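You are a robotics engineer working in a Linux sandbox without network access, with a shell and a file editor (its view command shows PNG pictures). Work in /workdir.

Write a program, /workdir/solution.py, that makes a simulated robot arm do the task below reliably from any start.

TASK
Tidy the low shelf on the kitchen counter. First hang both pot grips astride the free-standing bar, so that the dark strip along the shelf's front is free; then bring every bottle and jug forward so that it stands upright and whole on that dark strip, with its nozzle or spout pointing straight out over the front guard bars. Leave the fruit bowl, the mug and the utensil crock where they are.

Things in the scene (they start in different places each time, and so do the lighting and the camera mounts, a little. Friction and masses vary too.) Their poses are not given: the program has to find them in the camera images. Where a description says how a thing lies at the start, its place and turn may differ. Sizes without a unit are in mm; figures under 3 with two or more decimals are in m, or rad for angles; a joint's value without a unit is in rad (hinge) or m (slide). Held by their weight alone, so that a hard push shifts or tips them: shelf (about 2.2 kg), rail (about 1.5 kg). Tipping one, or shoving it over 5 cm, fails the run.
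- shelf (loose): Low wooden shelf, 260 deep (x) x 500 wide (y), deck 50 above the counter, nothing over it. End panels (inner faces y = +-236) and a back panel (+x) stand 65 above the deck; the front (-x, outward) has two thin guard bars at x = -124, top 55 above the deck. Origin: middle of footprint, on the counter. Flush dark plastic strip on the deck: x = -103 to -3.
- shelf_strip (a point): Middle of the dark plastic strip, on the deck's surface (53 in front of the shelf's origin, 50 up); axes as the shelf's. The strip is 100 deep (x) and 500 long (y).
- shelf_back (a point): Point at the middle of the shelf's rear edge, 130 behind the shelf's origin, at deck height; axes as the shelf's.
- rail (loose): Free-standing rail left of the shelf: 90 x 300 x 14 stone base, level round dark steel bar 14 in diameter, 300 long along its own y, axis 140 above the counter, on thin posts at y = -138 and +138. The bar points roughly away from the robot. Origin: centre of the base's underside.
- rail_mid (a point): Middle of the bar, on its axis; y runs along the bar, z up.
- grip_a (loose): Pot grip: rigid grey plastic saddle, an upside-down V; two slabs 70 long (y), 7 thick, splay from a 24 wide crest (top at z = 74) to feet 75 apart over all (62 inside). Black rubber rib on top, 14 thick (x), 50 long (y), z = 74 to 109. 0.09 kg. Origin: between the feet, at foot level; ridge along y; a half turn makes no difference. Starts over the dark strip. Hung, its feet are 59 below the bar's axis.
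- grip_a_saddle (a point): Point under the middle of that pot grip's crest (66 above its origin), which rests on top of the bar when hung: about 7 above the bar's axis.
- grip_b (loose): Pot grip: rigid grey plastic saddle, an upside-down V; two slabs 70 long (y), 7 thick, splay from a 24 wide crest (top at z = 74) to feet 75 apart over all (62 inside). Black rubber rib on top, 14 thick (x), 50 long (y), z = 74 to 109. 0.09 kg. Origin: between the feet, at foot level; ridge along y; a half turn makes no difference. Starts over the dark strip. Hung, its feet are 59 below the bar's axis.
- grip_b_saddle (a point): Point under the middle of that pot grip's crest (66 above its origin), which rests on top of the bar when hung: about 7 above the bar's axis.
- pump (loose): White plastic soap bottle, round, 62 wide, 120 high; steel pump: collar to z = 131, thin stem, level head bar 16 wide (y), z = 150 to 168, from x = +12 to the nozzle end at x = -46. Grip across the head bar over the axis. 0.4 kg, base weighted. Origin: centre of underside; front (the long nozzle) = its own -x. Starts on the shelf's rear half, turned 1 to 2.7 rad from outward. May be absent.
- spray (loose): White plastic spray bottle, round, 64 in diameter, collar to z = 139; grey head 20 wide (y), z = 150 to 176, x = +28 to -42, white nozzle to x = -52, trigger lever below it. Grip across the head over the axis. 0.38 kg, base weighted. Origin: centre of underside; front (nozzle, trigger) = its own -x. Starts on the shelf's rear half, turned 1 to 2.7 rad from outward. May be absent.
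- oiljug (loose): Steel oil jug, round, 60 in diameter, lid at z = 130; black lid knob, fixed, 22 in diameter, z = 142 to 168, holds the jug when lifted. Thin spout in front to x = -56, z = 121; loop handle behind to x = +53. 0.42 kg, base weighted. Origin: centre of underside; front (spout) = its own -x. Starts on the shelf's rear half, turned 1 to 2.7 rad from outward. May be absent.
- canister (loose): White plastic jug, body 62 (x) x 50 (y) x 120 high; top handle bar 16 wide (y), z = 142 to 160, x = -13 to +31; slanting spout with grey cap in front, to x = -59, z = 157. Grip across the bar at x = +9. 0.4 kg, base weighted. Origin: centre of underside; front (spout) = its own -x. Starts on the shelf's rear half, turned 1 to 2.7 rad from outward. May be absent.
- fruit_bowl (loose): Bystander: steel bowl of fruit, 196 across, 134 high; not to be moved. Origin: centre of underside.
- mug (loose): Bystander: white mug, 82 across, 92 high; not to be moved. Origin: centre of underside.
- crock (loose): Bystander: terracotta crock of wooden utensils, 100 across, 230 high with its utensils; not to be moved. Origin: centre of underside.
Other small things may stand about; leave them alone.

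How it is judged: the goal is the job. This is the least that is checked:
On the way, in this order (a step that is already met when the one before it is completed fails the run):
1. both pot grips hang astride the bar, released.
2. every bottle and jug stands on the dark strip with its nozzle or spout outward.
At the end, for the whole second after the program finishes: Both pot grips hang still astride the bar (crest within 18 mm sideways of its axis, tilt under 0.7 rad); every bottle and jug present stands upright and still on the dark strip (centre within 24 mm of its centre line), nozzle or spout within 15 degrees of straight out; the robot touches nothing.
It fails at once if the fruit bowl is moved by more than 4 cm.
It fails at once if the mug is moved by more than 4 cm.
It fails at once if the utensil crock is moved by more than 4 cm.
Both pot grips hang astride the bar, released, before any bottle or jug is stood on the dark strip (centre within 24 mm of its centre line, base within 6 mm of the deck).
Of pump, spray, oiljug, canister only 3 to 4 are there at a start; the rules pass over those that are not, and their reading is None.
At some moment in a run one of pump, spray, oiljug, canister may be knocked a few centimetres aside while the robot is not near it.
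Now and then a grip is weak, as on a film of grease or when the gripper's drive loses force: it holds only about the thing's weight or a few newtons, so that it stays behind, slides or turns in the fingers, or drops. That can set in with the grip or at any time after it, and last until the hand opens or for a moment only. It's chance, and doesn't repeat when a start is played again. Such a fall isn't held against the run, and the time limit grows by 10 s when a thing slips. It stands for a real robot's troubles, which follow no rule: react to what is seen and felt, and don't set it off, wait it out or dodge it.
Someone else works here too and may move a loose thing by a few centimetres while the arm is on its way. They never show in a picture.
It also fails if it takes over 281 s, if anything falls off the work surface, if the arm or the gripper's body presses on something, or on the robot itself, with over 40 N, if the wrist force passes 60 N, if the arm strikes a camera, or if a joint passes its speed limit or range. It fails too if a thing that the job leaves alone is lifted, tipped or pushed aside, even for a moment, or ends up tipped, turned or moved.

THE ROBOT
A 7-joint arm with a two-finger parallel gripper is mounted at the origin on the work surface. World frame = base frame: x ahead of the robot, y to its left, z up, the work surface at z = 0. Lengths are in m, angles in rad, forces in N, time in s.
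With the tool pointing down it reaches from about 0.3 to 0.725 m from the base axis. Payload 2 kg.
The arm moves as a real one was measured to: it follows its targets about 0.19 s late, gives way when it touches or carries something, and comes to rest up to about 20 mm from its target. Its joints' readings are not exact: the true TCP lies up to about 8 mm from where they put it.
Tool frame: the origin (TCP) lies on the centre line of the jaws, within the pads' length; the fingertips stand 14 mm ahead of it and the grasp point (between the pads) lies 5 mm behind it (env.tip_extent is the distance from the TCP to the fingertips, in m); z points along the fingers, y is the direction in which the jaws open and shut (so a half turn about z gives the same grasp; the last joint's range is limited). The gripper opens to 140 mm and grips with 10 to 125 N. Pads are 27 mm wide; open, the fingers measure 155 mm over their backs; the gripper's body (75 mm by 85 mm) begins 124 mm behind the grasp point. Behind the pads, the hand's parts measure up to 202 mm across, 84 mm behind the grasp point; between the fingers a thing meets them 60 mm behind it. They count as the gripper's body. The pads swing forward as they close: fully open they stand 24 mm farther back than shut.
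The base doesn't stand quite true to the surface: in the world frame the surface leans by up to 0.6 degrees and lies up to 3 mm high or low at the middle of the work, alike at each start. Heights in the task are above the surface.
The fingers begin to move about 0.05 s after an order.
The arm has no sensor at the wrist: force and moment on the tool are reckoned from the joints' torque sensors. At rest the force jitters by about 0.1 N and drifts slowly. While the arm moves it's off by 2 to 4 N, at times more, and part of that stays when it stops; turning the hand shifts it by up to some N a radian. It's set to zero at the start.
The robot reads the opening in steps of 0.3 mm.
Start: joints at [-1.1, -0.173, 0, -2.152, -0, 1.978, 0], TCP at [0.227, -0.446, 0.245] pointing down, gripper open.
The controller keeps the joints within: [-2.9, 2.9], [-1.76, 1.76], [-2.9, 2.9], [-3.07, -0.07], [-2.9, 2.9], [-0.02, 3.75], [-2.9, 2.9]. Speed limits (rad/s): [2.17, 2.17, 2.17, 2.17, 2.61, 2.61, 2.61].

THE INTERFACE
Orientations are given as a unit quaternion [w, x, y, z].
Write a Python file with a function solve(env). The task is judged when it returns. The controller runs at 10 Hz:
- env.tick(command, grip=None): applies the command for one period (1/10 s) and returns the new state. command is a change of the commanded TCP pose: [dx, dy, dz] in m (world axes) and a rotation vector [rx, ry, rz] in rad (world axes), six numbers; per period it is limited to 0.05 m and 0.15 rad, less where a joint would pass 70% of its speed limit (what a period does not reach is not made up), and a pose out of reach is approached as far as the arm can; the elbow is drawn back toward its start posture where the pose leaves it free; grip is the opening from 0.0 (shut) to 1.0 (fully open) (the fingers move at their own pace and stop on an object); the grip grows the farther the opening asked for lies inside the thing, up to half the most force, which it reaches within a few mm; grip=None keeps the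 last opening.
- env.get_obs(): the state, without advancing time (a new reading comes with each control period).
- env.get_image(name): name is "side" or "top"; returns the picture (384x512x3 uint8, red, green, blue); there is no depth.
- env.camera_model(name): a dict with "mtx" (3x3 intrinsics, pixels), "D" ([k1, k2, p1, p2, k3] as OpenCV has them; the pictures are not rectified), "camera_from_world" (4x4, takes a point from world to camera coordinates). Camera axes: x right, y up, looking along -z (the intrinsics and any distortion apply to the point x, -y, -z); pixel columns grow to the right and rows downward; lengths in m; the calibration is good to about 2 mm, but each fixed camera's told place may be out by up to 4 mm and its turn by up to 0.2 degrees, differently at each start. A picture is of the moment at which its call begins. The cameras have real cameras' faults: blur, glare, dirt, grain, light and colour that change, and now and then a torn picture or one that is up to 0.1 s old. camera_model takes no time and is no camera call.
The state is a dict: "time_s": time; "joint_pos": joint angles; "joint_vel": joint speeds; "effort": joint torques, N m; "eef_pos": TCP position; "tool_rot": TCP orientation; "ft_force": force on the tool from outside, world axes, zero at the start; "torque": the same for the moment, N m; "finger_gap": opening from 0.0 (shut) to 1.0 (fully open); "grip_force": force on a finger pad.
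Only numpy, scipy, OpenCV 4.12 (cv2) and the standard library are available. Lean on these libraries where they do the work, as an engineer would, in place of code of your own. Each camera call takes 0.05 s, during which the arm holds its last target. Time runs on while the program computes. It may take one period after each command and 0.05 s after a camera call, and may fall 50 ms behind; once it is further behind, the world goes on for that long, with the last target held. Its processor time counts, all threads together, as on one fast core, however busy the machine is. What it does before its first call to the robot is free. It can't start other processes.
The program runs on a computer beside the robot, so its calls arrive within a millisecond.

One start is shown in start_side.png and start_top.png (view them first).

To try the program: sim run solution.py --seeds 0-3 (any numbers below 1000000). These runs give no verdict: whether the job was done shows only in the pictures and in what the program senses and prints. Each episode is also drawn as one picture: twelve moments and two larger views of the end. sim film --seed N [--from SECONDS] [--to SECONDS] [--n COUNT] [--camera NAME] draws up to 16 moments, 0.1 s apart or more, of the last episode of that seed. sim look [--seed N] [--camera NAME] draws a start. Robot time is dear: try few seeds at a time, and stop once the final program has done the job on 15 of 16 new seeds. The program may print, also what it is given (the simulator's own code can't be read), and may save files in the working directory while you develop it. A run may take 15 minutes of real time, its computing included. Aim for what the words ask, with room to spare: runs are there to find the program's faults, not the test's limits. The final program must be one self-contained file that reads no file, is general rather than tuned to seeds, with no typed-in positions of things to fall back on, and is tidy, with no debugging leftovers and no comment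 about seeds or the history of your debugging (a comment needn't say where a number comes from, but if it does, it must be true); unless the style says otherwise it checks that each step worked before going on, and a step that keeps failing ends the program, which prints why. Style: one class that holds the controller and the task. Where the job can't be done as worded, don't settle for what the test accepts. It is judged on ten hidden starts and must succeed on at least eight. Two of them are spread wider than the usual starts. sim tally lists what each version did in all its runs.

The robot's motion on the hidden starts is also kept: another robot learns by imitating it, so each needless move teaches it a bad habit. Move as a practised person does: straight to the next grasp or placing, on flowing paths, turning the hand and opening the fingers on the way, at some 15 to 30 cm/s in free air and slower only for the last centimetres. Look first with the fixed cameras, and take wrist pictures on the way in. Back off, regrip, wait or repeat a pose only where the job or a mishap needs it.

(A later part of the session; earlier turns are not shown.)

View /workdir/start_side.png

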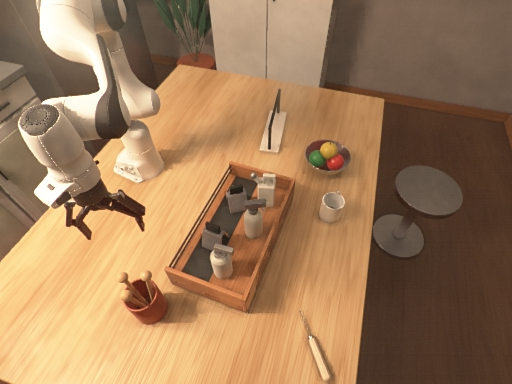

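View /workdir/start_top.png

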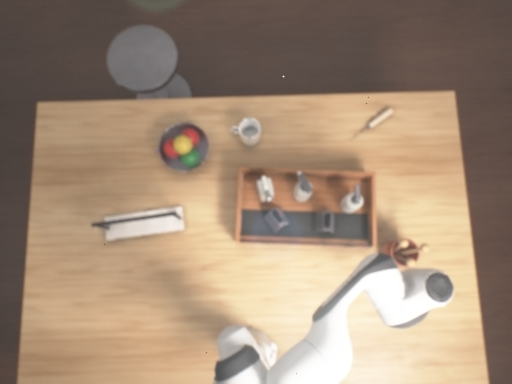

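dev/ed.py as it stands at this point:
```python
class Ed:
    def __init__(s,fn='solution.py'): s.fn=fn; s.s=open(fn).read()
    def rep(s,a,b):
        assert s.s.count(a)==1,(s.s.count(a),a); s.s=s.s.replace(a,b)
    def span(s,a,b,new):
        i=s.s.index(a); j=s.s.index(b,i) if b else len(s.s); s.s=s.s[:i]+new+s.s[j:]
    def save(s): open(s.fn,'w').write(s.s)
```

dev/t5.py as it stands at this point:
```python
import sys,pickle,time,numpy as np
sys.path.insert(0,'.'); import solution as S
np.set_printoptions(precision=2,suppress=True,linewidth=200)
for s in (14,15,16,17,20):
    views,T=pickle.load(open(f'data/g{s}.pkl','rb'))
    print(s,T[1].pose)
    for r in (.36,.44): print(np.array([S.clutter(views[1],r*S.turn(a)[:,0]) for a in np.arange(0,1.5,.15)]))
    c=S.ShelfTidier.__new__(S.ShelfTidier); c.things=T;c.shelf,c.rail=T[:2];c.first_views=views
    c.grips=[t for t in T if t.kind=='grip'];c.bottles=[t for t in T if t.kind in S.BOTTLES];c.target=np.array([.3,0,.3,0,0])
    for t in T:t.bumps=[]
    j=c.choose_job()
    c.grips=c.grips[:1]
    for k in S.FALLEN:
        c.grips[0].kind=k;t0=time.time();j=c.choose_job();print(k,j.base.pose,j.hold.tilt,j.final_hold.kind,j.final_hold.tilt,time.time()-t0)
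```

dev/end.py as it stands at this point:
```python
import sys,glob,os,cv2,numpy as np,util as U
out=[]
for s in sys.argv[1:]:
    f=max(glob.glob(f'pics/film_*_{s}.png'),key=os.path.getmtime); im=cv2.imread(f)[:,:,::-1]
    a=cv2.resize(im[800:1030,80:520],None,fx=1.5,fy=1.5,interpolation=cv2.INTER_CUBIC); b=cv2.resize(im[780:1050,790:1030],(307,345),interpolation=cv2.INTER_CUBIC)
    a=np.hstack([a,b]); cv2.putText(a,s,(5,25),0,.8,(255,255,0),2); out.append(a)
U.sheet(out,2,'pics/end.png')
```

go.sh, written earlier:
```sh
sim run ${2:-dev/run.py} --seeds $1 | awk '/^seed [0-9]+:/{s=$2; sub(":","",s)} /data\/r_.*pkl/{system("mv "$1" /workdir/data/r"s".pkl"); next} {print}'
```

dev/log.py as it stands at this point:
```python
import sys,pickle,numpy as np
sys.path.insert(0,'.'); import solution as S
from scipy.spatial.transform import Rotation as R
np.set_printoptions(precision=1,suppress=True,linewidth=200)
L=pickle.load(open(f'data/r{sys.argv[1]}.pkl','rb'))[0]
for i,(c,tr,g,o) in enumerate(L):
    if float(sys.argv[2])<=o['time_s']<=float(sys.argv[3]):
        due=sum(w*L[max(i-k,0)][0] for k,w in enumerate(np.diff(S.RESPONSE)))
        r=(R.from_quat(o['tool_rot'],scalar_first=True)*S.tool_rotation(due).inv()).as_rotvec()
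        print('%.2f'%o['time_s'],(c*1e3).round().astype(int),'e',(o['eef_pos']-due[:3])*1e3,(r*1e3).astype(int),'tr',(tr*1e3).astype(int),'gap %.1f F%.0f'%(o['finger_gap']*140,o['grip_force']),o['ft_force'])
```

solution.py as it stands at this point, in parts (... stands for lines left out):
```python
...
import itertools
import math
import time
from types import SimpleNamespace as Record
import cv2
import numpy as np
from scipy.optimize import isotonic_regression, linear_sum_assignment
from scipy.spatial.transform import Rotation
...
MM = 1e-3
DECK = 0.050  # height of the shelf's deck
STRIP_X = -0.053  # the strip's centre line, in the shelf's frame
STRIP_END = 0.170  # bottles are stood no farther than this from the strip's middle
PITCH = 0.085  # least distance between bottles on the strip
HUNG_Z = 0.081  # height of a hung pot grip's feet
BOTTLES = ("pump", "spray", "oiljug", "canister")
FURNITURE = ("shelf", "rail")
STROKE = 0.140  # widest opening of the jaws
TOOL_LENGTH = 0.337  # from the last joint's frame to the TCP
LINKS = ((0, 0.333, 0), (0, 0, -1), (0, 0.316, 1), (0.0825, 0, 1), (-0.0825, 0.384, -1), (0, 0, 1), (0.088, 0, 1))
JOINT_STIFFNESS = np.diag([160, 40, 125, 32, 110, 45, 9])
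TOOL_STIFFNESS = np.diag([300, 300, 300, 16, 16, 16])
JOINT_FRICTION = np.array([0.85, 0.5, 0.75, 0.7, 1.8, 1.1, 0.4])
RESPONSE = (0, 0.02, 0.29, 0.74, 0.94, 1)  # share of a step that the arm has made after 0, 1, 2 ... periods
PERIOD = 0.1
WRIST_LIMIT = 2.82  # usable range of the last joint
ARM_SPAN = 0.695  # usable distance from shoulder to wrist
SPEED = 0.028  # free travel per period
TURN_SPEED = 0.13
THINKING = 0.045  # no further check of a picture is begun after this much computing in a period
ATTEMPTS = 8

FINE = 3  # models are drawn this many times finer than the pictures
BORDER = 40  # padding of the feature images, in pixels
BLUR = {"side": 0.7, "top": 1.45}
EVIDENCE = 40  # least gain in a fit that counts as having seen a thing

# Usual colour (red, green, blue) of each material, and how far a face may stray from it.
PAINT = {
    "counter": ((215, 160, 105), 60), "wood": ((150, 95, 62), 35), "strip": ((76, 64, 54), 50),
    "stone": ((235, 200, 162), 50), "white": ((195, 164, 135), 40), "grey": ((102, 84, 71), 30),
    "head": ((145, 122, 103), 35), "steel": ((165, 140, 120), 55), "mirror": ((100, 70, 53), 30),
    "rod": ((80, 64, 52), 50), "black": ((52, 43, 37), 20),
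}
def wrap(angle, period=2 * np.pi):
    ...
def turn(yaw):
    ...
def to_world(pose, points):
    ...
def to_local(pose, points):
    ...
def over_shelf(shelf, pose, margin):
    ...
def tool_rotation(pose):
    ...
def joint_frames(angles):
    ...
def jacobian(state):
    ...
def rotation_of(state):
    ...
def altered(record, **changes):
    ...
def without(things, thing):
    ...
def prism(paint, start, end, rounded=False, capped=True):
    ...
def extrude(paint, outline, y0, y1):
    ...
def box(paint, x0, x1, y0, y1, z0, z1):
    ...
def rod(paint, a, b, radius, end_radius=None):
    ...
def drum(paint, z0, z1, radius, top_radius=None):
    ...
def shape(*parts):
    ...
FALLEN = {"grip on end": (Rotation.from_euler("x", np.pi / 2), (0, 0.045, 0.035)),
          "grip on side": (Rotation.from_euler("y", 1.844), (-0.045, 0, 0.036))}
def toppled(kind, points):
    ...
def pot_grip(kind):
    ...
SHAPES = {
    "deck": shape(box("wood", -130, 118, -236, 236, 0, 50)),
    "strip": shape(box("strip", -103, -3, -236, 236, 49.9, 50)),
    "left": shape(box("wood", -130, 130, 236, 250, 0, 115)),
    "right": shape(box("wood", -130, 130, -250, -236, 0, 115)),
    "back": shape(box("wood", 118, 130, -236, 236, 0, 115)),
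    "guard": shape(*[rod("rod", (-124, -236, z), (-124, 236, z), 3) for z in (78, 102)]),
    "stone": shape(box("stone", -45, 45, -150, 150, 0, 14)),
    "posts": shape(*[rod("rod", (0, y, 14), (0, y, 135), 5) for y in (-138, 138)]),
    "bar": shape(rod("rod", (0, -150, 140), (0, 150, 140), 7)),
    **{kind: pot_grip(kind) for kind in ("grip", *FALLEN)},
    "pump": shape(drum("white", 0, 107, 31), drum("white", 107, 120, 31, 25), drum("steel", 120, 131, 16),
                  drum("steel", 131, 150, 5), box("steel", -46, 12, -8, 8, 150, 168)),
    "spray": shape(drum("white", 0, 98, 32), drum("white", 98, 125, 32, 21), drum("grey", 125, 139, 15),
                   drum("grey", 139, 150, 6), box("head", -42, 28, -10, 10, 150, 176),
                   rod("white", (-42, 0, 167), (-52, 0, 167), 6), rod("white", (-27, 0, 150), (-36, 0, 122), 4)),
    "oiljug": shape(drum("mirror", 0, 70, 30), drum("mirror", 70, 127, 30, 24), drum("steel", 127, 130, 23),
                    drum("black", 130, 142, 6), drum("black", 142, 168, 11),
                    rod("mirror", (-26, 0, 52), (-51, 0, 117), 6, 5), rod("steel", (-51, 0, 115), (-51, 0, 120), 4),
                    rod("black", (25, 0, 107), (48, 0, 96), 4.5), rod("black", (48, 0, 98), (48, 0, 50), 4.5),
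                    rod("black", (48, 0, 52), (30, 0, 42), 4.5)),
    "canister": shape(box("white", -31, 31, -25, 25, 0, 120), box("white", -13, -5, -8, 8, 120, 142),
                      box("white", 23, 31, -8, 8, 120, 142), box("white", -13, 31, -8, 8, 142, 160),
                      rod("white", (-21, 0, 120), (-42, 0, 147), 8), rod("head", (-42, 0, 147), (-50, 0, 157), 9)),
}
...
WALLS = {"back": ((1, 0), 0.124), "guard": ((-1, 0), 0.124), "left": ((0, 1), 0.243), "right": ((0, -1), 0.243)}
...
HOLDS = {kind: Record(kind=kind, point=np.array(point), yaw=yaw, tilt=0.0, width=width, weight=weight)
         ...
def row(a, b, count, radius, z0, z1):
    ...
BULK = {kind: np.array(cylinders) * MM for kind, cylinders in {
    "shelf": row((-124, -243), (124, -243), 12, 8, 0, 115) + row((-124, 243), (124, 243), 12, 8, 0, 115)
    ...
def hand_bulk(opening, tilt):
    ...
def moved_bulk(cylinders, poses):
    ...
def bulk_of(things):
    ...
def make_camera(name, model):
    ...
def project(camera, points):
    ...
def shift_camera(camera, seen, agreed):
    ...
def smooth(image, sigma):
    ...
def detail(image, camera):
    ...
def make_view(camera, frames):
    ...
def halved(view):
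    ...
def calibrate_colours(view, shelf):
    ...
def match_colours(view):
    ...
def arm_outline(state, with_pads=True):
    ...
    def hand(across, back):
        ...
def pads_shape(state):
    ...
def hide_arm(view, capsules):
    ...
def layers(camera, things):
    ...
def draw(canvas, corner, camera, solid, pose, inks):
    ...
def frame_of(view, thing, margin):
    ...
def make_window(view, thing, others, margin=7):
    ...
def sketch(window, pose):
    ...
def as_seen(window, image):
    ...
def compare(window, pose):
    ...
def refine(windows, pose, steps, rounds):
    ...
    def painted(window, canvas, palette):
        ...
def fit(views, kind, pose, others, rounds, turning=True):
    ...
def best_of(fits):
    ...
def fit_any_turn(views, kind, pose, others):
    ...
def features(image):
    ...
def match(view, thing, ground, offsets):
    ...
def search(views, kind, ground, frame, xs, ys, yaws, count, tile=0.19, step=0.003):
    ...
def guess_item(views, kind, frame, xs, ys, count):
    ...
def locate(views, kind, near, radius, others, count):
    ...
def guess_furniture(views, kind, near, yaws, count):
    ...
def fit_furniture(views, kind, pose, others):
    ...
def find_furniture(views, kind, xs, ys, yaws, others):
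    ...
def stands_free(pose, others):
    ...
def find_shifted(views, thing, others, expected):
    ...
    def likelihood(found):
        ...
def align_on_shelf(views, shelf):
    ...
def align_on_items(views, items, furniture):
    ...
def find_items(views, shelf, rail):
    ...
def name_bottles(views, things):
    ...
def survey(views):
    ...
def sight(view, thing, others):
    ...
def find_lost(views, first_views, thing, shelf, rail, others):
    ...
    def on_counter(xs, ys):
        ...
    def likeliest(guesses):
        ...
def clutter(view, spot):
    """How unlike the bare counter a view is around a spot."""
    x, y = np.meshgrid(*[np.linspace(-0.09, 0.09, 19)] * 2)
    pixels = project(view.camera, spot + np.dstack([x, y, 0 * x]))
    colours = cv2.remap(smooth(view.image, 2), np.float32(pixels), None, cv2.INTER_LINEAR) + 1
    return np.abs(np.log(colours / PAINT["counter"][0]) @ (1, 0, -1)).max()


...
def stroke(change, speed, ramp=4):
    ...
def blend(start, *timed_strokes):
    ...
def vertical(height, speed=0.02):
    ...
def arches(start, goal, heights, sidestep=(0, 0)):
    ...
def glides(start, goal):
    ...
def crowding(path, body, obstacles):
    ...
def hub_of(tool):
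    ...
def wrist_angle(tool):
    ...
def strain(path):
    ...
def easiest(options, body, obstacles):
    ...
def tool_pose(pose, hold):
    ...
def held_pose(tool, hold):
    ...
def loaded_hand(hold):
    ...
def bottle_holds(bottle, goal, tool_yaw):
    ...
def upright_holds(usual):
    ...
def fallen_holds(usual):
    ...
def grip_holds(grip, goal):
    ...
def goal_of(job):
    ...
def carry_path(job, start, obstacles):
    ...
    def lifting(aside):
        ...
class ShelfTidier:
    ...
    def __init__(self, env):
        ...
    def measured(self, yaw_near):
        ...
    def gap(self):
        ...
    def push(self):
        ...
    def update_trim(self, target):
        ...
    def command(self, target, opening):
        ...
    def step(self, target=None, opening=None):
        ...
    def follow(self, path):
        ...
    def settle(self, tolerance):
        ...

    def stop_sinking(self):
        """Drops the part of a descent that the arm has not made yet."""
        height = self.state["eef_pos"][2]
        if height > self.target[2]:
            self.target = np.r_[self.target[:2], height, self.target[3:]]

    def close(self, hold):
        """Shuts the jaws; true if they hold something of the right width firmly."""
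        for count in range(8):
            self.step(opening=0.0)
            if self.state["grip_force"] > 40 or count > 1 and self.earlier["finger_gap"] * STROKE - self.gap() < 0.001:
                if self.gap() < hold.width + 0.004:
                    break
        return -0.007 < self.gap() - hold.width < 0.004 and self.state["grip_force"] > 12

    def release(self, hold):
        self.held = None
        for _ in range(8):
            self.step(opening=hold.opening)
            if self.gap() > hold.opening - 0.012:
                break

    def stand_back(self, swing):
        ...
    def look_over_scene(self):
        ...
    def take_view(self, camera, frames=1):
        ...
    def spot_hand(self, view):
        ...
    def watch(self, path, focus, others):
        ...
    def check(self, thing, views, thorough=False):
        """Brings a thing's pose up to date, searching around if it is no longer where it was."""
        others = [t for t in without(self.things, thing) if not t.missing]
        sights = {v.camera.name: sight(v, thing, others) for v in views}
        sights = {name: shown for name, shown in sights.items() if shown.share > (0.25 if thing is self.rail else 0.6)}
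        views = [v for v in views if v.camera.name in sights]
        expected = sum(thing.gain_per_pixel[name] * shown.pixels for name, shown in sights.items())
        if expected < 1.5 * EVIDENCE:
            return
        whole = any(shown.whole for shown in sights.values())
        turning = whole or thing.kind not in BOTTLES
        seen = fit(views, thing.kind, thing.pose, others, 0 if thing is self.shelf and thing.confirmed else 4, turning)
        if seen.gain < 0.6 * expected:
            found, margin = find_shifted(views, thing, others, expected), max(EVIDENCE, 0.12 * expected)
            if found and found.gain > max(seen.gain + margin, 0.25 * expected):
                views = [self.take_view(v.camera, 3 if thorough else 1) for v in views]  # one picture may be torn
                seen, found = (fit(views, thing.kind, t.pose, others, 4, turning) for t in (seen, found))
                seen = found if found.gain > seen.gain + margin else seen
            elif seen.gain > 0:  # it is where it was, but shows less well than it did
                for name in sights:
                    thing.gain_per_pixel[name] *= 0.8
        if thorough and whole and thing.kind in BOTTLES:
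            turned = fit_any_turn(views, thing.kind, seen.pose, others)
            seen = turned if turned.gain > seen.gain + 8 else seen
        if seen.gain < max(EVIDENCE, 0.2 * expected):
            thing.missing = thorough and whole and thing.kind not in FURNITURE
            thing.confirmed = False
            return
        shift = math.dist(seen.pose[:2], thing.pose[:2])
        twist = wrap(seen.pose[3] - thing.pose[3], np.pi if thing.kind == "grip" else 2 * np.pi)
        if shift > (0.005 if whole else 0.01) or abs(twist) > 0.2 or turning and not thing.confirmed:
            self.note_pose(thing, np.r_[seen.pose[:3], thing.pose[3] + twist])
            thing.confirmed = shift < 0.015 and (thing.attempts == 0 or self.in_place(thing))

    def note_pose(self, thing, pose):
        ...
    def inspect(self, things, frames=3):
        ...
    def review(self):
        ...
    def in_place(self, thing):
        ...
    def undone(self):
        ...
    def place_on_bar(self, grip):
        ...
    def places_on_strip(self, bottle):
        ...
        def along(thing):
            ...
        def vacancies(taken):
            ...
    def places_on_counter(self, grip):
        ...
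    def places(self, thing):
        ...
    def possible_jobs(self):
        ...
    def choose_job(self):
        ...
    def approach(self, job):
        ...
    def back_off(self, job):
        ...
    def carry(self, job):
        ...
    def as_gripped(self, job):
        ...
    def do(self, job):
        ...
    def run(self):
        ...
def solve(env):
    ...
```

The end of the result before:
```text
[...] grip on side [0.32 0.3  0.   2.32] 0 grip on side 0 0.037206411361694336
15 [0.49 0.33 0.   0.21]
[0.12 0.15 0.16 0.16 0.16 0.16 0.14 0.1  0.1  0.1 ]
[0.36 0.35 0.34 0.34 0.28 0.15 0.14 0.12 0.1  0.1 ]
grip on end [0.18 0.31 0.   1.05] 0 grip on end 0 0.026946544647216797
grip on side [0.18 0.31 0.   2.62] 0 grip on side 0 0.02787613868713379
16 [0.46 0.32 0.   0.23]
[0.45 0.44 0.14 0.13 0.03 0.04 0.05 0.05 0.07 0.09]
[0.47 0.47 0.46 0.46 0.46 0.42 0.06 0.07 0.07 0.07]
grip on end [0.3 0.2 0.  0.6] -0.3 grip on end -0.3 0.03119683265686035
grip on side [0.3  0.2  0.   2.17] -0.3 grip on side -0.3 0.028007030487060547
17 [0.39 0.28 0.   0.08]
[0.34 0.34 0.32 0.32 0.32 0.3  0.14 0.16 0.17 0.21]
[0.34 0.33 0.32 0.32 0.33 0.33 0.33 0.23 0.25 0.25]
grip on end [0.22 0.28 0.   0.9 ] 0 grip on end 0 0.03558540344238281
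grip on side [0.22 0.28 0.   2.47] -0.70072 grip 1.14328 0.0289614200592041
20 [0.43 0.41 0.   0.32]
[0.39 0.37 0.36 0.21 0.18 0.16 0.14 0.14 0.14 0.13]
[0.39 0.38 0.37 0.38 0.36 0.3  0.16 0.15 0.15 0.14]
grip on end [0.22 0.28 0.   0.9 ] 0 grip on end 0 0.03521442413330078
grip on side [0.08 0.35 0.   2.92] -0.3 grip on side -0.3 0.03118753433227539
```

```bash
cd /workdir && cat > dev/e11.py <<'EOF'
from ed import Ed
e=Ed()
e.rep('return np.abs(np.log(colours / PAINT["counter"][0]) @ (1, 0, -1)).max()','return np.ptp(np.log(colours) @ (1, 0, -1))')
e.rep('How unlike the bare counter a view is around a spot.','How much the warmth of colour varies around a spot; on the bare counter it hardly does.')
e.save()
EOF
PYTHONPATH=dev python3 dev/e11.py && python3 dev/t5.py | head -5 && bash dev/go.sh 14-17 dev/drop.py | grep -v drawn
```

```text
14 [0.59 0.37 0.   0.16]
[0.55 0.56 0.48 0.35 0.05 0.07 0.07 0.09 0.06 0.05]
[0.56 0.55 0.47 0.08 0.07 0.05 0.07 0.07 0.07 0.05]
grip on end [0.32 0.3  0.   0.75] -0.3 grip on end -0.3 0.03369474411010742
grip on side [0.32 0.3  0.   2.32] 0 grip on side 0 0.04312705993652344
seed 14: ran (115.67 s, 22.92 s of it while the program computed)
  peaks (forces smoothed over 0.04 s; joint_speed as a share of its limit): {'wrist_N': 24.83, 'joint_speed': 0.6}; upsets: ['canister knocked at 49.9 s']
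  printed:
    0.0 JOB grip [ -66. -172.   50.] 76deg -> [ 0. 35. 87.] tilt 0.00 slide 0 open 54
    the grip slipped out of the fingers
    11.6 JOB grip [-29. 142.  50.] 95deg -> [ 0. 35. 87.] tilt 0.00 slide 0 open 54
    21.8 JOB grip on side [-64. -60.  50.] 147deg -> [0. 0. 3.] tilt 0.30 slide 0 open 96
    bumped into something on the way down to the grip on side
    26.3   check oiljug [35. 23. 50.] 179deg True -> True d [    0.2     0.7     0.  -1730.9] exp 293 s1.00 t0.00 [288, 288, 317, 268]  48ms
    26.3   check grip [ 1. 43. 81.] -180deg False -> True d [-4.4  9.6  0.  13.4] exp 216 s1.00 t1.00 [327]  11ms
    28.3   check canister [-54.  12.  50.] 71deg False -> True d [  -5.9  -13.5    0.  -211.8] exp 979 s1.00 t1.00 [634, 915, 791, 547]  68ms
    28.3   check oiljug [35. 22. 50.] -82deg False -> True d [  -0.1   -0.5    0.  1734.5] exp 475 s1.00 t1.00 [336, 336, 408, 368]  87ms
    28.3 JOB grip on side [-62. -60.  50.] 146deg -> [0. 0. 3.] tilt 0.30 slide 0 open 110
    bumped into something on the way down to the grip on side
    36.4 JOB grip on side [-63. -60.  50.] 147deg -> [0. 0. 3.] tilt 0.30 slide 0 open 110
    bumped into something on the way down to the grip on side
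    44.2 JOB grip on side [-64. -60.  50.] 147deg -> [0. 0. 3.] tilt -0.30 slide 0 open 96
    bumped into something on the way down to the grip on side
    50.2   check canister [-85.  47.  50.] 66deg True -> False d [-33.1  31.9   0.  -31.9] exp 760 s0.98 t0.00 [165, 678, -47, -394, 178, 674, 674, 672, 603]  108ms
    52.5 JOB grip on side [-64. -61.  50.] 147deg -> [0. 0. 3.] tilt 0.00 slide 0 open 96
    66.9 JOB grip on side [-161.  458.    0.] 129deg -> [0. 0. 3.] tilt -0.92 slide 0 open 110
    80.4 JOB grip [-158.  473.    0.] 129deg -> [  0. -57.  87.] tilt 0.00 slide 0 open 54
    89.2 JOB oiljug [35. 22. 50.] -82deg -> [-53. -50.  50.] tilt 0.00 slide 0 open 62
    92.2   check grip [ -1. -45.  81.] -179deg False -> True d [-4.7 11.8  0.  15.3] exp 116 s0.67 t1.00 [243]  12ms
    96.0 JOB pump [  50. -137.   50.] 128deg -> [ -53.  -146.4   50. ] tilt 0.00 slide 0 open 56
    101.2 JOB spray [ 70. 173.  50.] -102deg -> [-53. 170.  50.] tilt 0.00 slide 0 open 60
    107.3 JOB canister [-84.  45.  50.] 66deg -> [-53.   52.5  50. ] tilt 0.00 slide 0 open 56
    done: the pot grips hang on the bar and the bottles stand on the strip
    END canister [-55.  51.  50.] 2deg | spray [-56. 175.  50.] 0deg | oiljug [-53. -44.  50.] 1deg | grip [ -1. -45.  81.] -179deg | pump [ -55. -143.   50.] 3deg | grip [ 1. 41. 81.] 179deg
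    hand [-2.9  1.7  0.9] 67 [1.4 2.7 0.7] stalls [(11.6, 3.09), (26.3, 0.58), (28.3, 3.11), (34.3, 0.55), (36.4, 2.85), (42.1, 0.54), (44.2, 2.9), (50.2, 0.82), (52.5, 2.87), (66.9, 3.05), (80.4, 2.58)]
seed 15: ran (98.97 s, 23.92 s of it while the program computed)
  peaks (forces smoothed over 0.04 s; joint_speed as a share of its limit): {'wrist_N': 11.79, 'joint_speed': 0.53}; upsets: ['oiljug knocked at 35.3 s']
  printed:
    0.0 JOB grip [-56. -56.  50.] 21deg -> [ 0. 35. 87.] tilt 0.00 slide 0 open 54
    the grip slipped out of the fingers
    11.7   check grip [-64.  83.  50.] 10deg False -> True d [ -1.4 -13.3   0.  185.1] exp 151 s1.00 t1.00 [166]  12ms
    11.7 JOB grip [-64.  83.  50.] 10deg -> [ 0. 35. 87.] tilt 0.00 slide 0 open 54
    the grip slipped out of the fingers
    18.9   check grip on side [-68. 185.  50.] -108deg False -> False d [0. 0. 0. 0.] exp 250 s0.99 t0.00 [9, 0, 34, 27, 8, 3, 34, 33, 33] MISSING 91ms
    21.1 JOB grip [-67.  81.  50.] 13deg -> [ 0. 35. 87.] tilt 0.00 slide 0 open 54
    30.5 JOB grip on side [-72. 193.  50.] 157deg -> [0. 0. 3.] tilt 0.00 slide 0 open 110
    31.2   check grip on side [-76. 152.  50.] -106deg False -> False d [  -0.3  -41.1    0.  1703.6] exp 231 s1.00 [26, 35, 3, -19, 19, 148, 54, 2, 9, 25, 150]  109ms
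    31.2 JOB grip on side [-76. 152.  50.] -106deg -> [0. 0. 3.] tilt 0.92 slide 0 open 110
    35.9  close False [-1.5  2.4  2.5] gap 76.2 F 63
    no firm hold on the grip on side
    37.7   check oiljug [  70. -205.   50.] 51deg True -> False d [ 66.8 -37.2   0.   10.4] exp 604 s1.00 t0.35 [-320, 438, -66, -96, -317, 439, 439, 350, 327]  96ms
    40.1 JOB grip on side [-74. 157.  50.] -106deg -> [0. 0. 3.] tilt 0.92 slide 0 open 110
    46.9  close False [-2.6  1.   1.9] gap 76.2 F 64
    no firm hold on the grip on side
    51.0 JOB grip on side [-71. 160.  50.] -106deg -> [0. 0. 3.] tilt 0.92 slide 0 open 110
    57.7  close False [-2.7  1.   1.8] gap 75.9 F 64
    no firm hold on the grip on side
    61.7 JOB grip on side [-80. 156.  50.] -104deg -> [0. 0. 3.] tilt 0.92 slide 0 open 110
    69.1  close False [-2.7  1.   1.9] gap 75.9 F 64
    no firm hold on the grip on side
    73.1 JOB grip on side [-78. 159.  50.] -102deg -> [0. 0. 3.] tilt 0.92 slide 0 open 110
    80.0  close False [-2.8  1.   1.8] gap 75.3 F 64
    no firm hold on the grip on side
    84.0 JOB grip on side [-76. 162.  50.] -102deg -> [0. 0. 3.] tilt 0.92 slide 0 open 110
    90.7  close False [-2.8  0.9  1.8] gap 75.0 F 64
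    no firm hold on the grip on side
    94.7 JOB grip on side [-74. 164.  50.] -102deg -> [0. 0. 3.] tilt 0.92 slide 0 open 110
    stopped: the grip on side is still not in place after 8 attempts
    END oiljug [  69. -203.   50.] 50deg | pump [66.  9. 50.] -125deg | spray [ 51. 160.  50.] 6deg | grip on side [-74. 164.  50.] -102deg ? | grip [ 1. 31. 81.] 0deg
    hand [-2.6  3.3  1.5] 14 [1.1 1.3 0.2] stalls [(11.7, 2.67), (18.9, 0.66), (21.1, 2.62), (31.2, 0.25), (37.7, 0.73), (40.1, 2.72), (48.7, 0.62), (51.0, 2.67), (59.5, 0.58), (61.7, 3.33), (70.9, 0.6), (73.1, 2.75), (81.8, 0.58), (84.0, 2.64), (92.5, 0.58)]
seed 16: ran (57.3 s, 7.45 s of it while the program computed)
  peaks (forces smoothed over 0.04 s; joint_speed as a share of its limit): {'wrist_N': 5.69, 'joint_speed': 0.55}; upsets: ['rail was moved 20 mm at 10.2 s']
  printed:
    0.0 JOB grip [-65. 132.  50.] 17deg -> [ 0. 35. 87.] tilt 0.00 slide 0 open 54
    the grip slipped out of the fingers
    12.3   check rail [482.1 312.7   0.  231.5] True -> False d [19.6 -4.3  0.  -1.5] exp 2183 s1.00 t1.00 [138, 896, 2205, 755, 1925, 736, 1845, 138, 2224]  166ms
    12.3 JOB grip [-128.  306.    0.] 135deg -> [ 0. 35. 87.] tilt 0.00 slide 0 open 54
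    22.2 JOB grip [-47. -12.  50.] 134deg -> [  0.  -65.7  87. ] tilt 0.00 slide 0 open 54
    30.9 JOB canister [35. 73. 50.] 13deg -> [-53.   66.1  50. ] tilt 0.00 slide 0 open 56
    36.3 JOB oiljug [ -32. -161.   50.] 46deg -> [ -53. -170.   50.] tilt 0.00 slide 0 open 62
    41.1 JOB pump [ 35. 159.  50.] -89deg -> [-53.  163.8  50. ] tilt 0.00 slide 0 open 56
    46.9 JOB spray [ 68. -80.  50.] -159deg -> [-53. -70.  50.] tilt 0.00 slide 0 open 60
    done: the pot grips hang on the bar and the bottles stand on the strip
    END canister [-54.  70.  50.] 2deg | spray [-56. -68.  50.] 2deg | pump [-59. 163.  50.] 6deg | grip [ 0. 36. 81.] 180deg | grip [  2. -65.  81.] 178deg | oiljug [ -52. -164.   50.] -0deg
    hand [-5.3  0.1  0.6] 45 [1.7 1.3 0.5] stalls [(12.3, 3.55), (42.4, 0.22)]
seed 17: ran (72.88 s, 10.53 s of it while the program computed)
  peaks (forces smoothed over 0.04 s; joint_speed as a share of its limit): {'wrist_N': 8.9, 'joint_speed': 0.56}; upsets: ['oiljug knocked at 41.4 s']
  printed:
    0.0 JOB grip [ -43. -175.   50.] 145deg -> [ 0. 35. 87.] tilt 0.00 slide 0 open 54
    the grip slipped out of the fingers
    11.4 JOB grip [-24.  28.  50.] 115deg -> [ 0. 35. 87.] tilt 0.00 slide 0 open 54
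    22.5 JOB grip on end [-38. 138.  50.] -159deg -> [0. 0. 3.] tilt -0.60 slide -55 open 54
    33.7 JOB grip [-311.  515.    0.] 58deg -> [  0.  -65.1  87. ] tilt 0.00 slide 0 open 54
    43.0 JOB oiljug [ 56. 170.  50.] -123deg -> [-53. 170.  50.] tilt 0.00 slide 0 open 62
    43.3   check oiljug [ -0. 179.  50.] -122deg True -> False d [-55.6  10.9   0.   20. ] exp 177 s1.00 [-150, 292, 53, -163, -118, 237]  63ms
    43.3 JOB oiljug [ -0. 179.  50.] -122deg -> [-53. 170.  50.] tilt 0.00 slide 0 open 62
    49.5 JOB pump [70. 57. 50.] 115deg -> [-53.   56.9  50. ] tilt 0.00 slide 0 open 56
    55.8 JOB canister [ 39. -87.  50.] -147deg -> [-53. -70.  50.] tilt 0.00 slide 0 open 56
    56.2   check pump [-56.  57.  50.] 0deg False -> False d [0. 0. 0. 0.] exp 222 t0.00 s0.65 [16, 13, 11, -38, 15, -30, -29, 15, 12]  117ms
    63.0 JOB spray [  72. -171.   50.] -149deg -> [ -53. -170.   50.] tilt 0.00 slide 0 open 60
    done: the pot grips hang on the bar and the bottles stand on the strip
    END canister [-57. -64.  50.] 3deg | grip [ 1. 34. 81.] -179deg | spray [ -55. -163.   50.] -2deg | pump [-61.  58.  50.] 3deg | grip [  0. -55.  81.] -0deg | oiljug [-53. 179.  50.] -2deg
    hand [-4.8  6.5  2.2] 47 [2.  2.8 0.5] stalls [(11.4, 3.18), (33.7, 3.1), (47.3, 0.22), (50.2, 0.22), (50.6, 0.22)]
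4 run
```

```bash
cd /workdir && python3 dev/end.py 14 15 16 17
```

View /workdir/pics/end.png

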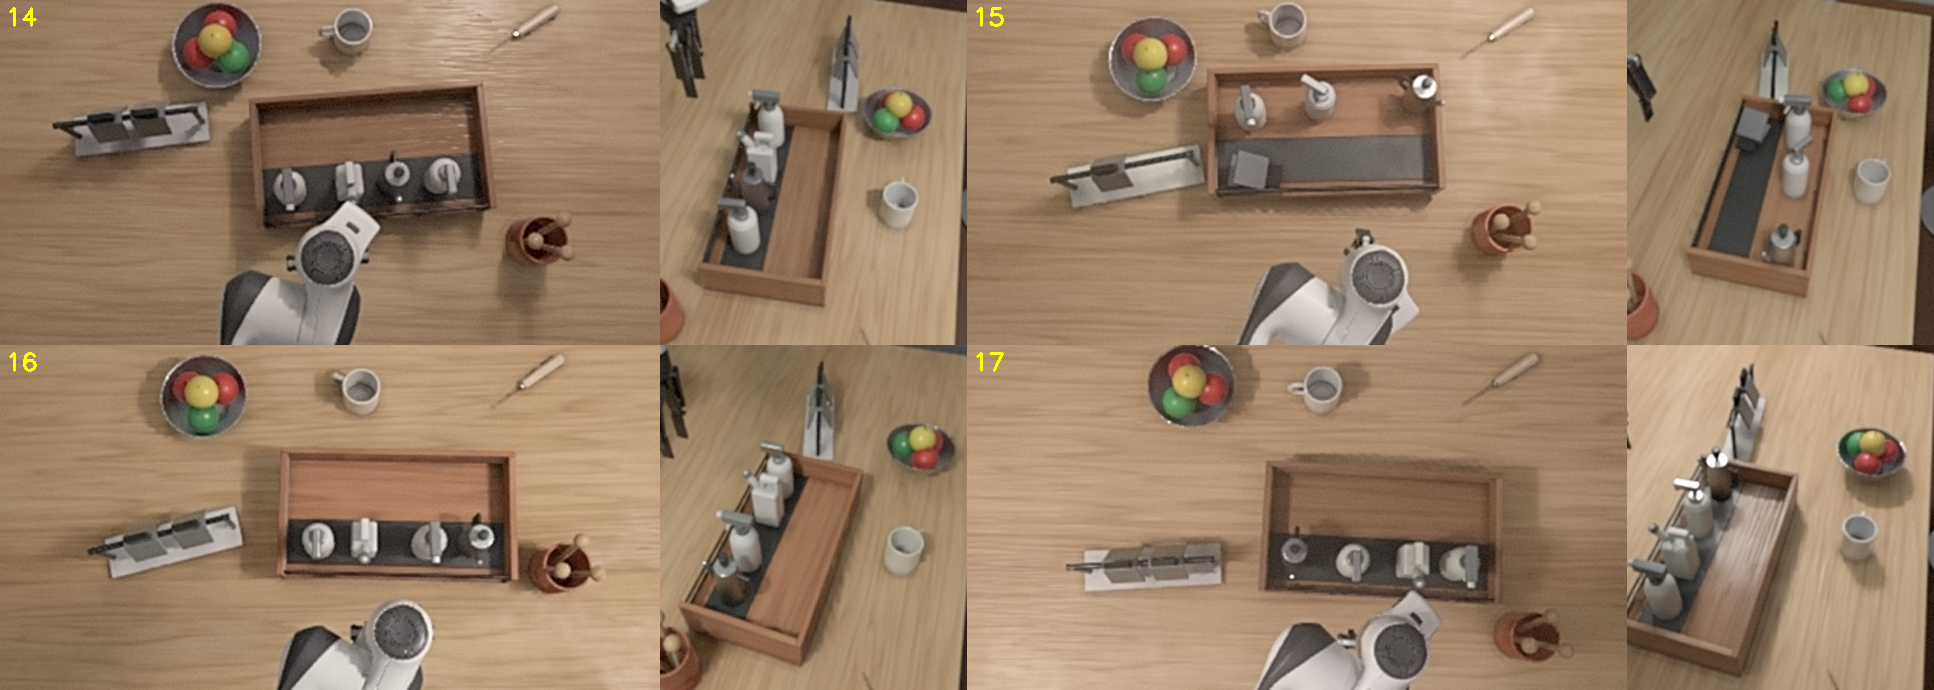

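```bash
cd /workdir && cat > dev/e12.py <<'EOF'
from ed import Ed
e=Ed()
e.span('    def close(self, hold):','    def release(','''    def squeeze(self, hold):
        """Shuts the jaws; true if they stop on something of the right width."""
        widest = 1.1 * hold.width + 0.003
        for count in range(8):
            self.step(opening=0.0)
            stalled = count > 1 and self.earlier["finger_gap"] * STROKE - self.gap() < 0.001
            if self.gap() < widest and (stalled or self.state["grip_force"] > FIRM):
                break
        return hold.width - 0.007 < self.gap() < widest

    def close(self, hold):
        """Takes hold of a thing, a second time if the grip feels weak; true if it can be lifted."""
        caught = self.squeeze(hold)
        if caught and self.state["grip_force"] < FIRM:
            self.release(hold)
            caught = self.squeeze(hold)
        return caught and self.state["grip_force"] > FIRM / 3

''')
e.rep('ATTEMPTS = 8\n','FIRM = 36  # pad force of a sound grip\nATTEMPTS = 8\n')
e.rep('turned.gain > seen.gain + 8 else','turned.gain > seen.gain + (8 if len(views) > 1 else 0.25 * expected) else')
e.save()
EOF
PYTHONPATH=dev python3 dev/e12.py && python3 -c "import solution" && bash dev/go.sh 18-23 | grep -v drawn && python3 dev/end.py 18 19 20 21 22 23
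```

View /workdir/pics/end.png

```text
seed 18: ran (49.4 s, 5.05 s of it while the program computed)
  peaks (forces smoothed over 0.04 s; joint_speed as a share of its limit): {'wrist_N': 5.39, 'joint_speed': 0.48}; upsets: ['spray knocked at 8.8 s', 'rail was moved 35 mm at 11.6 s']
  printed:
    0.0 JOB grip [-60. -85.  50.] 78deg -> [ 0. 35. 87.] tilt 0.00 slide 0 open 54
    11.8   check rail [544.6 375.8   0.   52.9] True -> False d [ 9.4 34.9  0.   4.5] exp 734 s1.00 [68, 210, 636, 206, 659, 147, 407, 78, 682]  93ms
    13.9 JOB grip [-53. 140.  50.] 126deg -> [  0.  -67.4  87. ] tilt 0.00 slide 0 open 54
    15.2   check spray [30.  3. 50.] 32deg True -> False d [-25.1 -32.9   0.   -0.7] exp 546 t1.00 s1.00 [-25, 541, -35, -146, -40, 536]  122ms
    21.2 JOB oiljug [  27. -156.   50.] 113deg -> [ -53. -170.   50.] tilt 0.00 slide 0 open 62
    28.7 JOB pump [ 53. 163.  50.] 115deg -> [-53.  162.8  50. ] tilt 0.00 slide 0 open 56
    37.5 JOB spray [30.  3. 50.] 31deg -> [-53.  30.  50.] tilt 0.00 slide 0 open 60
    41.9 JOB canister [ 54. -59.  50.] -15deg -> [-53.  -63.2  50. ] tilt 0.00 slide 0 open 56
    done: the pot grips hang on the bar and the bottles stand on the strip
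    END spray [-54.  34.  50.] -0deg | pump [-60. 161.  50.] 4deg | oiljug [ -60. -164.   50.] 2deg | canister [-55. -59.  50.] 0deg | grip [ 1. 34. 81.] 2deg | grip [  0. -58.  81.] -180deg
    hand [-3.9  7.9  2.4] 31 [1.4 1.2 0.4] stalls []
seed 19: ran (36.27 s, 3.97 s of it while the program computed)
  peaks (forces smoothed over 0.04 s; joint_speed as a share of its limit): {'wrist_N': 5.63, 'joint_speed': 0.53}; upsets: ['canister knocked at 12.7 s']
  printed:
    0.0 JOB grip [-45. -95.  50.] 18deg -> [ 0. 35. 87.] tilt 0.00 slide -10 open 54
    12.1 JOB grip [-50. 100.  50.] 133deg -> [  0.  -66.8  87. ] tilt 0.00 slide 0 open 54
    18.4 JOB canister [ 24. 171.  50.] 29deg -> [-53. 170.  50.] tilt 0.00 slide 0 open 56
    19.2   check canister [-30. 169.  50.] -5deg True -> False d [ -54.     4.6    0.  -595.5] exp 579 s1.00 [-90, 679, 502, 336, -87, 694]  68ms
    19.2 JOB canister [-30. 169.  50.] -5deg -> [-53. 169.  50.] tilt 0.00 slide 0 open 56
    23.0 JOB pump [ 52. -43.  50.] 33deg -> [-53.  -42.7  50. ] tilt 0.00 slide 0 open 56
    27.8 JOB oiljug [  34. -174.   50.] 53deg -> [ -53. -170.   50.] tilt 0.00 slide 0 open 62
    done: the pot grips hang on the bar and the bottles stand on the strip
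    END canister [-53. 170.  50.] 5deg | pump [-58. -42.  50.] 5deg | oiljug [ -55. -167.   50.] 1deg | grip [ -1. -74.  81.] -179deg | grip [-1. 28. 81.] 1deg
    hand [-1.9  4.4  1.3] 33 [1.9 1.7 0.5] stalls []
seed 20: ran (48.29 s, 4.29 s of it while the program computed)
  peaks (forces smoothed over 0.04 s; joint_speed as a share of its limit): {'wrist_N': 6.23, 'joint_speed': 0.57}; upsets: ['rail was moved 26 mm at 11.8 s']
  printed:
    0.0 JOB grip [ -51. -159.   50.] 163deg -> [ 0. 35. 87.] tilt 0.00 slide 0 open 54
    11.9   check rail [410.8 422.4   0.  326.7] True -> False d [-21.4  13.1   0.    4.4] exp 1090 s1.00 [41, 264, 1023, 300, 1135, 272, 1043, 62, 1141]  105ms
    13.8 JOB grip [-53. 128.  50.] 155deg -> [  0.  -67.1  87. ] tilt 0.00 slide 0 open 54
    20.4 JOB canister [ 7. 27. 50.] 5deg -> [-53.   31.9  50. ] tilt 0.00 slide 0 open 56
    25.7 JOB spray [  58. -158.   50.] 60deg -> [ -53.  -165.9   50. ] tilt 0.00 slide 0 open 60
    30.5 JOB oiljug [ 63. 162.  50.] -135deg -> [-53.  161.8  50. ] tilt 0.00 slide 0 open 62
    37.1 JOB pump [ -3. -73.  50.] -104deg -> [-53.  -68.3  50. ] tilt 0.00 slide 0 open 56
    46.2   check pump [-45. -62.  50.] 7deg False -> True d [  9.9   3.2   0.  127.5] exp 671 s1.00 t0.64 [648, 787, 682]  47ms
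    done: the pot grips hang on the bar and the bottles stand on the strip
    END spray [ -57. -164.   50.] 2deg | canister [-54.  32.  50.] 0deg | pump [-45. -62.  50.] 7deg | grip [ 1. 32. 81.] 179deg | grip [  2. -63.  81.] 179deg | oiljug [-62. 165.  50.] 1deg
    hand [-2.3 -1.7 -0.3] 41 [1.9 1.8 0.6] stalls []
seed 21: ran (51.58 s, 6.22 s of it while the program computed)
  peaks (forces smoothed over 0.04 s; joint_speed as a share of its limit): {'wrist_N': 6.41, 'joint_speed': 0.5}; upsets: ['pump knocked at 41.8 s']
  printed:
    0.0 JOB grip [-51. -49.  50.] 32deg -> [ 0. 35. 87.] tilt 0.00 slide 0 open 54
    13.9 JOB grip [-38. 106.  50.] 143deg -> [  0.  -66.9  87. ] tilt 0.00 slide 0 open 54
    20.5 JOB oiljug [ 76. -74.  50.] -118deg -> [-53. -70.  50.] tilt 0.00 slide 0 open 62
    27.4 JOB canister [  -3. -158.   50.] -168deg -> [ -53.  -169.1   50. ] tilt 0.00 slide 0 open 56
    33.9 JOB spray [25. 18. 50.] -177deg -> [-53.  30.  50.] tilt 0.00 slide 0 open 60
    40.1 JOB pump [ 46. 173.  50.] 139deg -> [-53. 170.  50.] tilt 0.00 slide 0 open 56
    41.8   check pump [ 56. 168.  50.] 138deg True -> False d [  9.4  -5.2   0.  -25.5] exp 146 s0.97 [122]  4ms
    41.8 JOB pump [ 56. 168.  50.] 138deg -> [-53.  168.4  50. ] tilt 0.00 slide 0 open 56
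    42.1   check pump [ 91. 157.  50.] 137deg False -> False d [ 34.2 -15.1   0.   -4.2] exp 147 s0.97 [-142, 80, -10, -27, -142, 80, 19, -18, 79, -140, 88]  108ms
    42.1 JOB pump [ 91. 157.  50.] 137deg -> [-53.  157.3  50. ] tilt 0.00 slide 0 open 56
    43.6   check pump [ 91. 157.  50.] 138deg False -> False d [0. 0. 0. 0.] exp 114 s1.00 [19, 17, -42, -38, 19, 17, -9, -43, 19]  88ms
    done: the pot grips hang on the bar and the bottles stand on the strip
    END oiljug [-56. -61.  50.] -2deg | pump [-62. 159.  50.] 5deg | spray [-62.  31.  50.] -0deg | canister [ -58. -164.   50.] 3deg | grip [ -1. -67.  81.] -178deg | grip [-2. 29. 81.] 4deg
    hand [-1.1  4.6  1.7] 30 [1.4 1.3 0.4] stalls [(42.1, 0.26)]
seed 22: ran (45.16 s, 4.51 s of it while the program computed)
  peaks (forces smoothed over 0.04 s; joint_speed as a share of its limit): {'wrist_N': 6.95, 'joint_speed': 0.51}
  printed:
    0.0 JOB grip [-33.  55.  50.] 7deg -> [ 0. 35. 87.] tilt 0.00 slide 0 open 54
    12.3 JOB grip [-37. -89.  50.] 91deg -> [  0. -66.  87.] tilt 0.00 slide 0 open 54
    20.2 JOB oiljug [ 39. 162.  50.] 69deg -> [-53. 162.  50.] tilt 0.00 slide 0 open 62
    25.2 JOB spray [ 60. -54.  50.] 76deg -> [-53.  -53.9  50. ] tilt 0.00 slide 0 open 60
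    30.8 JOB pump [71. 46. 50.] -121deg -> [-53.   46.9  50. ] tilt 0.00 slide 0 open 56
    36.5 JOB canister [  48. -163.   50.] -44deg -> [ -53.  -163.1   50. ] tilt 0.00 slide 0 open 56
    done: the pot grips hang on the bar and the bottles stand on the strip
    END pump [-58.  53.  50.] 2deg | canister [ -54. -156.   50.] 2deg | oiljug [-61. 160.  50.] 1deg | grip [ 1. 32. 81.] -2deg | spray [-61. -48.  50.] 2deg | grip [  1. -62.  81.] -1deg
    hand [-4.6  3.2  1.4] 34 [1.5 1.7 0.3] stalls [(31.1, 0.22)]
seed 23: ran (52.41 s, 4.41 s of it while the program computed)
  peaks (forces smoothed over 0.04 s; joint_speed as a share of its limit): {'wrist_N': 6.14, 'joint_speed': 0.61}; upsets: ['rail was moved 27 mm at 11.1 s', 'canister knocked at 34.0 s']
  printed:
    0.0 JOB grip [ -37. -185.   50.] -1deg -> [ 0. 35. 87.] tilt 0.00 slide 0 open 54
    11.3   check rail [ 512.7  349.8    0.  -180.6] True -> False d [20.8 17.8  0.  -0.7] exp 1233 s1.00 [284, 346, 1308, 323, 1287, 304, 1307, 363, 1252]  125ms
    12.9 JOB grip [-59.  56.  50.] 84deg -> [  0.  -64.2  87. ] tilt 0.00 slide 0 open 54
    21.1 JOB canister [ 46. 166.  50.] 19deg -> [-53. 166.  50.] tilt 0.00 slide 0 open 56
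    26.7 JOB oiljug [ 12. -50.  50.] 109deg -> [-53.  -56.5  50. ] tilt 0.00 slide 0 open 62
    32.3 JOB spray [54. 37. 50.] -82deg -> [-53.   41.3  50. ] tilt 0.00 slide 0 open 60
    32.7   check oiljug [-56. -54.  50.] 0deg False -> False d [0. 0. 0. 0.] exp 313 t0.00 s0.78 [74, 78, -196, -49, 79, 78, 15, 10, 81]  100ms
    37.4 JOB pump [  73. -170.   50.] 90deg -> [ -53. -170.   50.] tilt 0.00 slide 0 open 56
    38.2   check canister [-90. 118.  50.] 25deg True -> False d [-36.8 -47.3   0.  410.5] exp 437 t0.01 s0.74 [-211, 150, 170, 125, -185, 169, 170, 153, 150, -206, 174]  134ms
    41.3   check canister [-88. 108.  50.] 2deg False -> False d [   1.3  -10.1    0.  -394.4] exp 108 t1.00 s0.00 [233]  4ms
    43.2 JOB canister [-88. 108.  50.] 2deg -> [-53.  131.9  50. ] tilt 0.00 slide 0 open 56
    done: the pot grips hang on the bar and the bottles stand on the strip
    END canister [-56. 131.  50.] -0deg | pump [ -57. -166.   50.] -1deg | spray [-55.  43.  50.] -2deg | grip [ -0. -66.  81.] 1deg | oiljug [-55. -53.  50.] -0deg | grip [-1. 34. 81.] 1deg
    hand [-4.   0.   0.8] 49 [1.8 1.6 0.4] stalls [(11.3, 0.26)]
6 run
```

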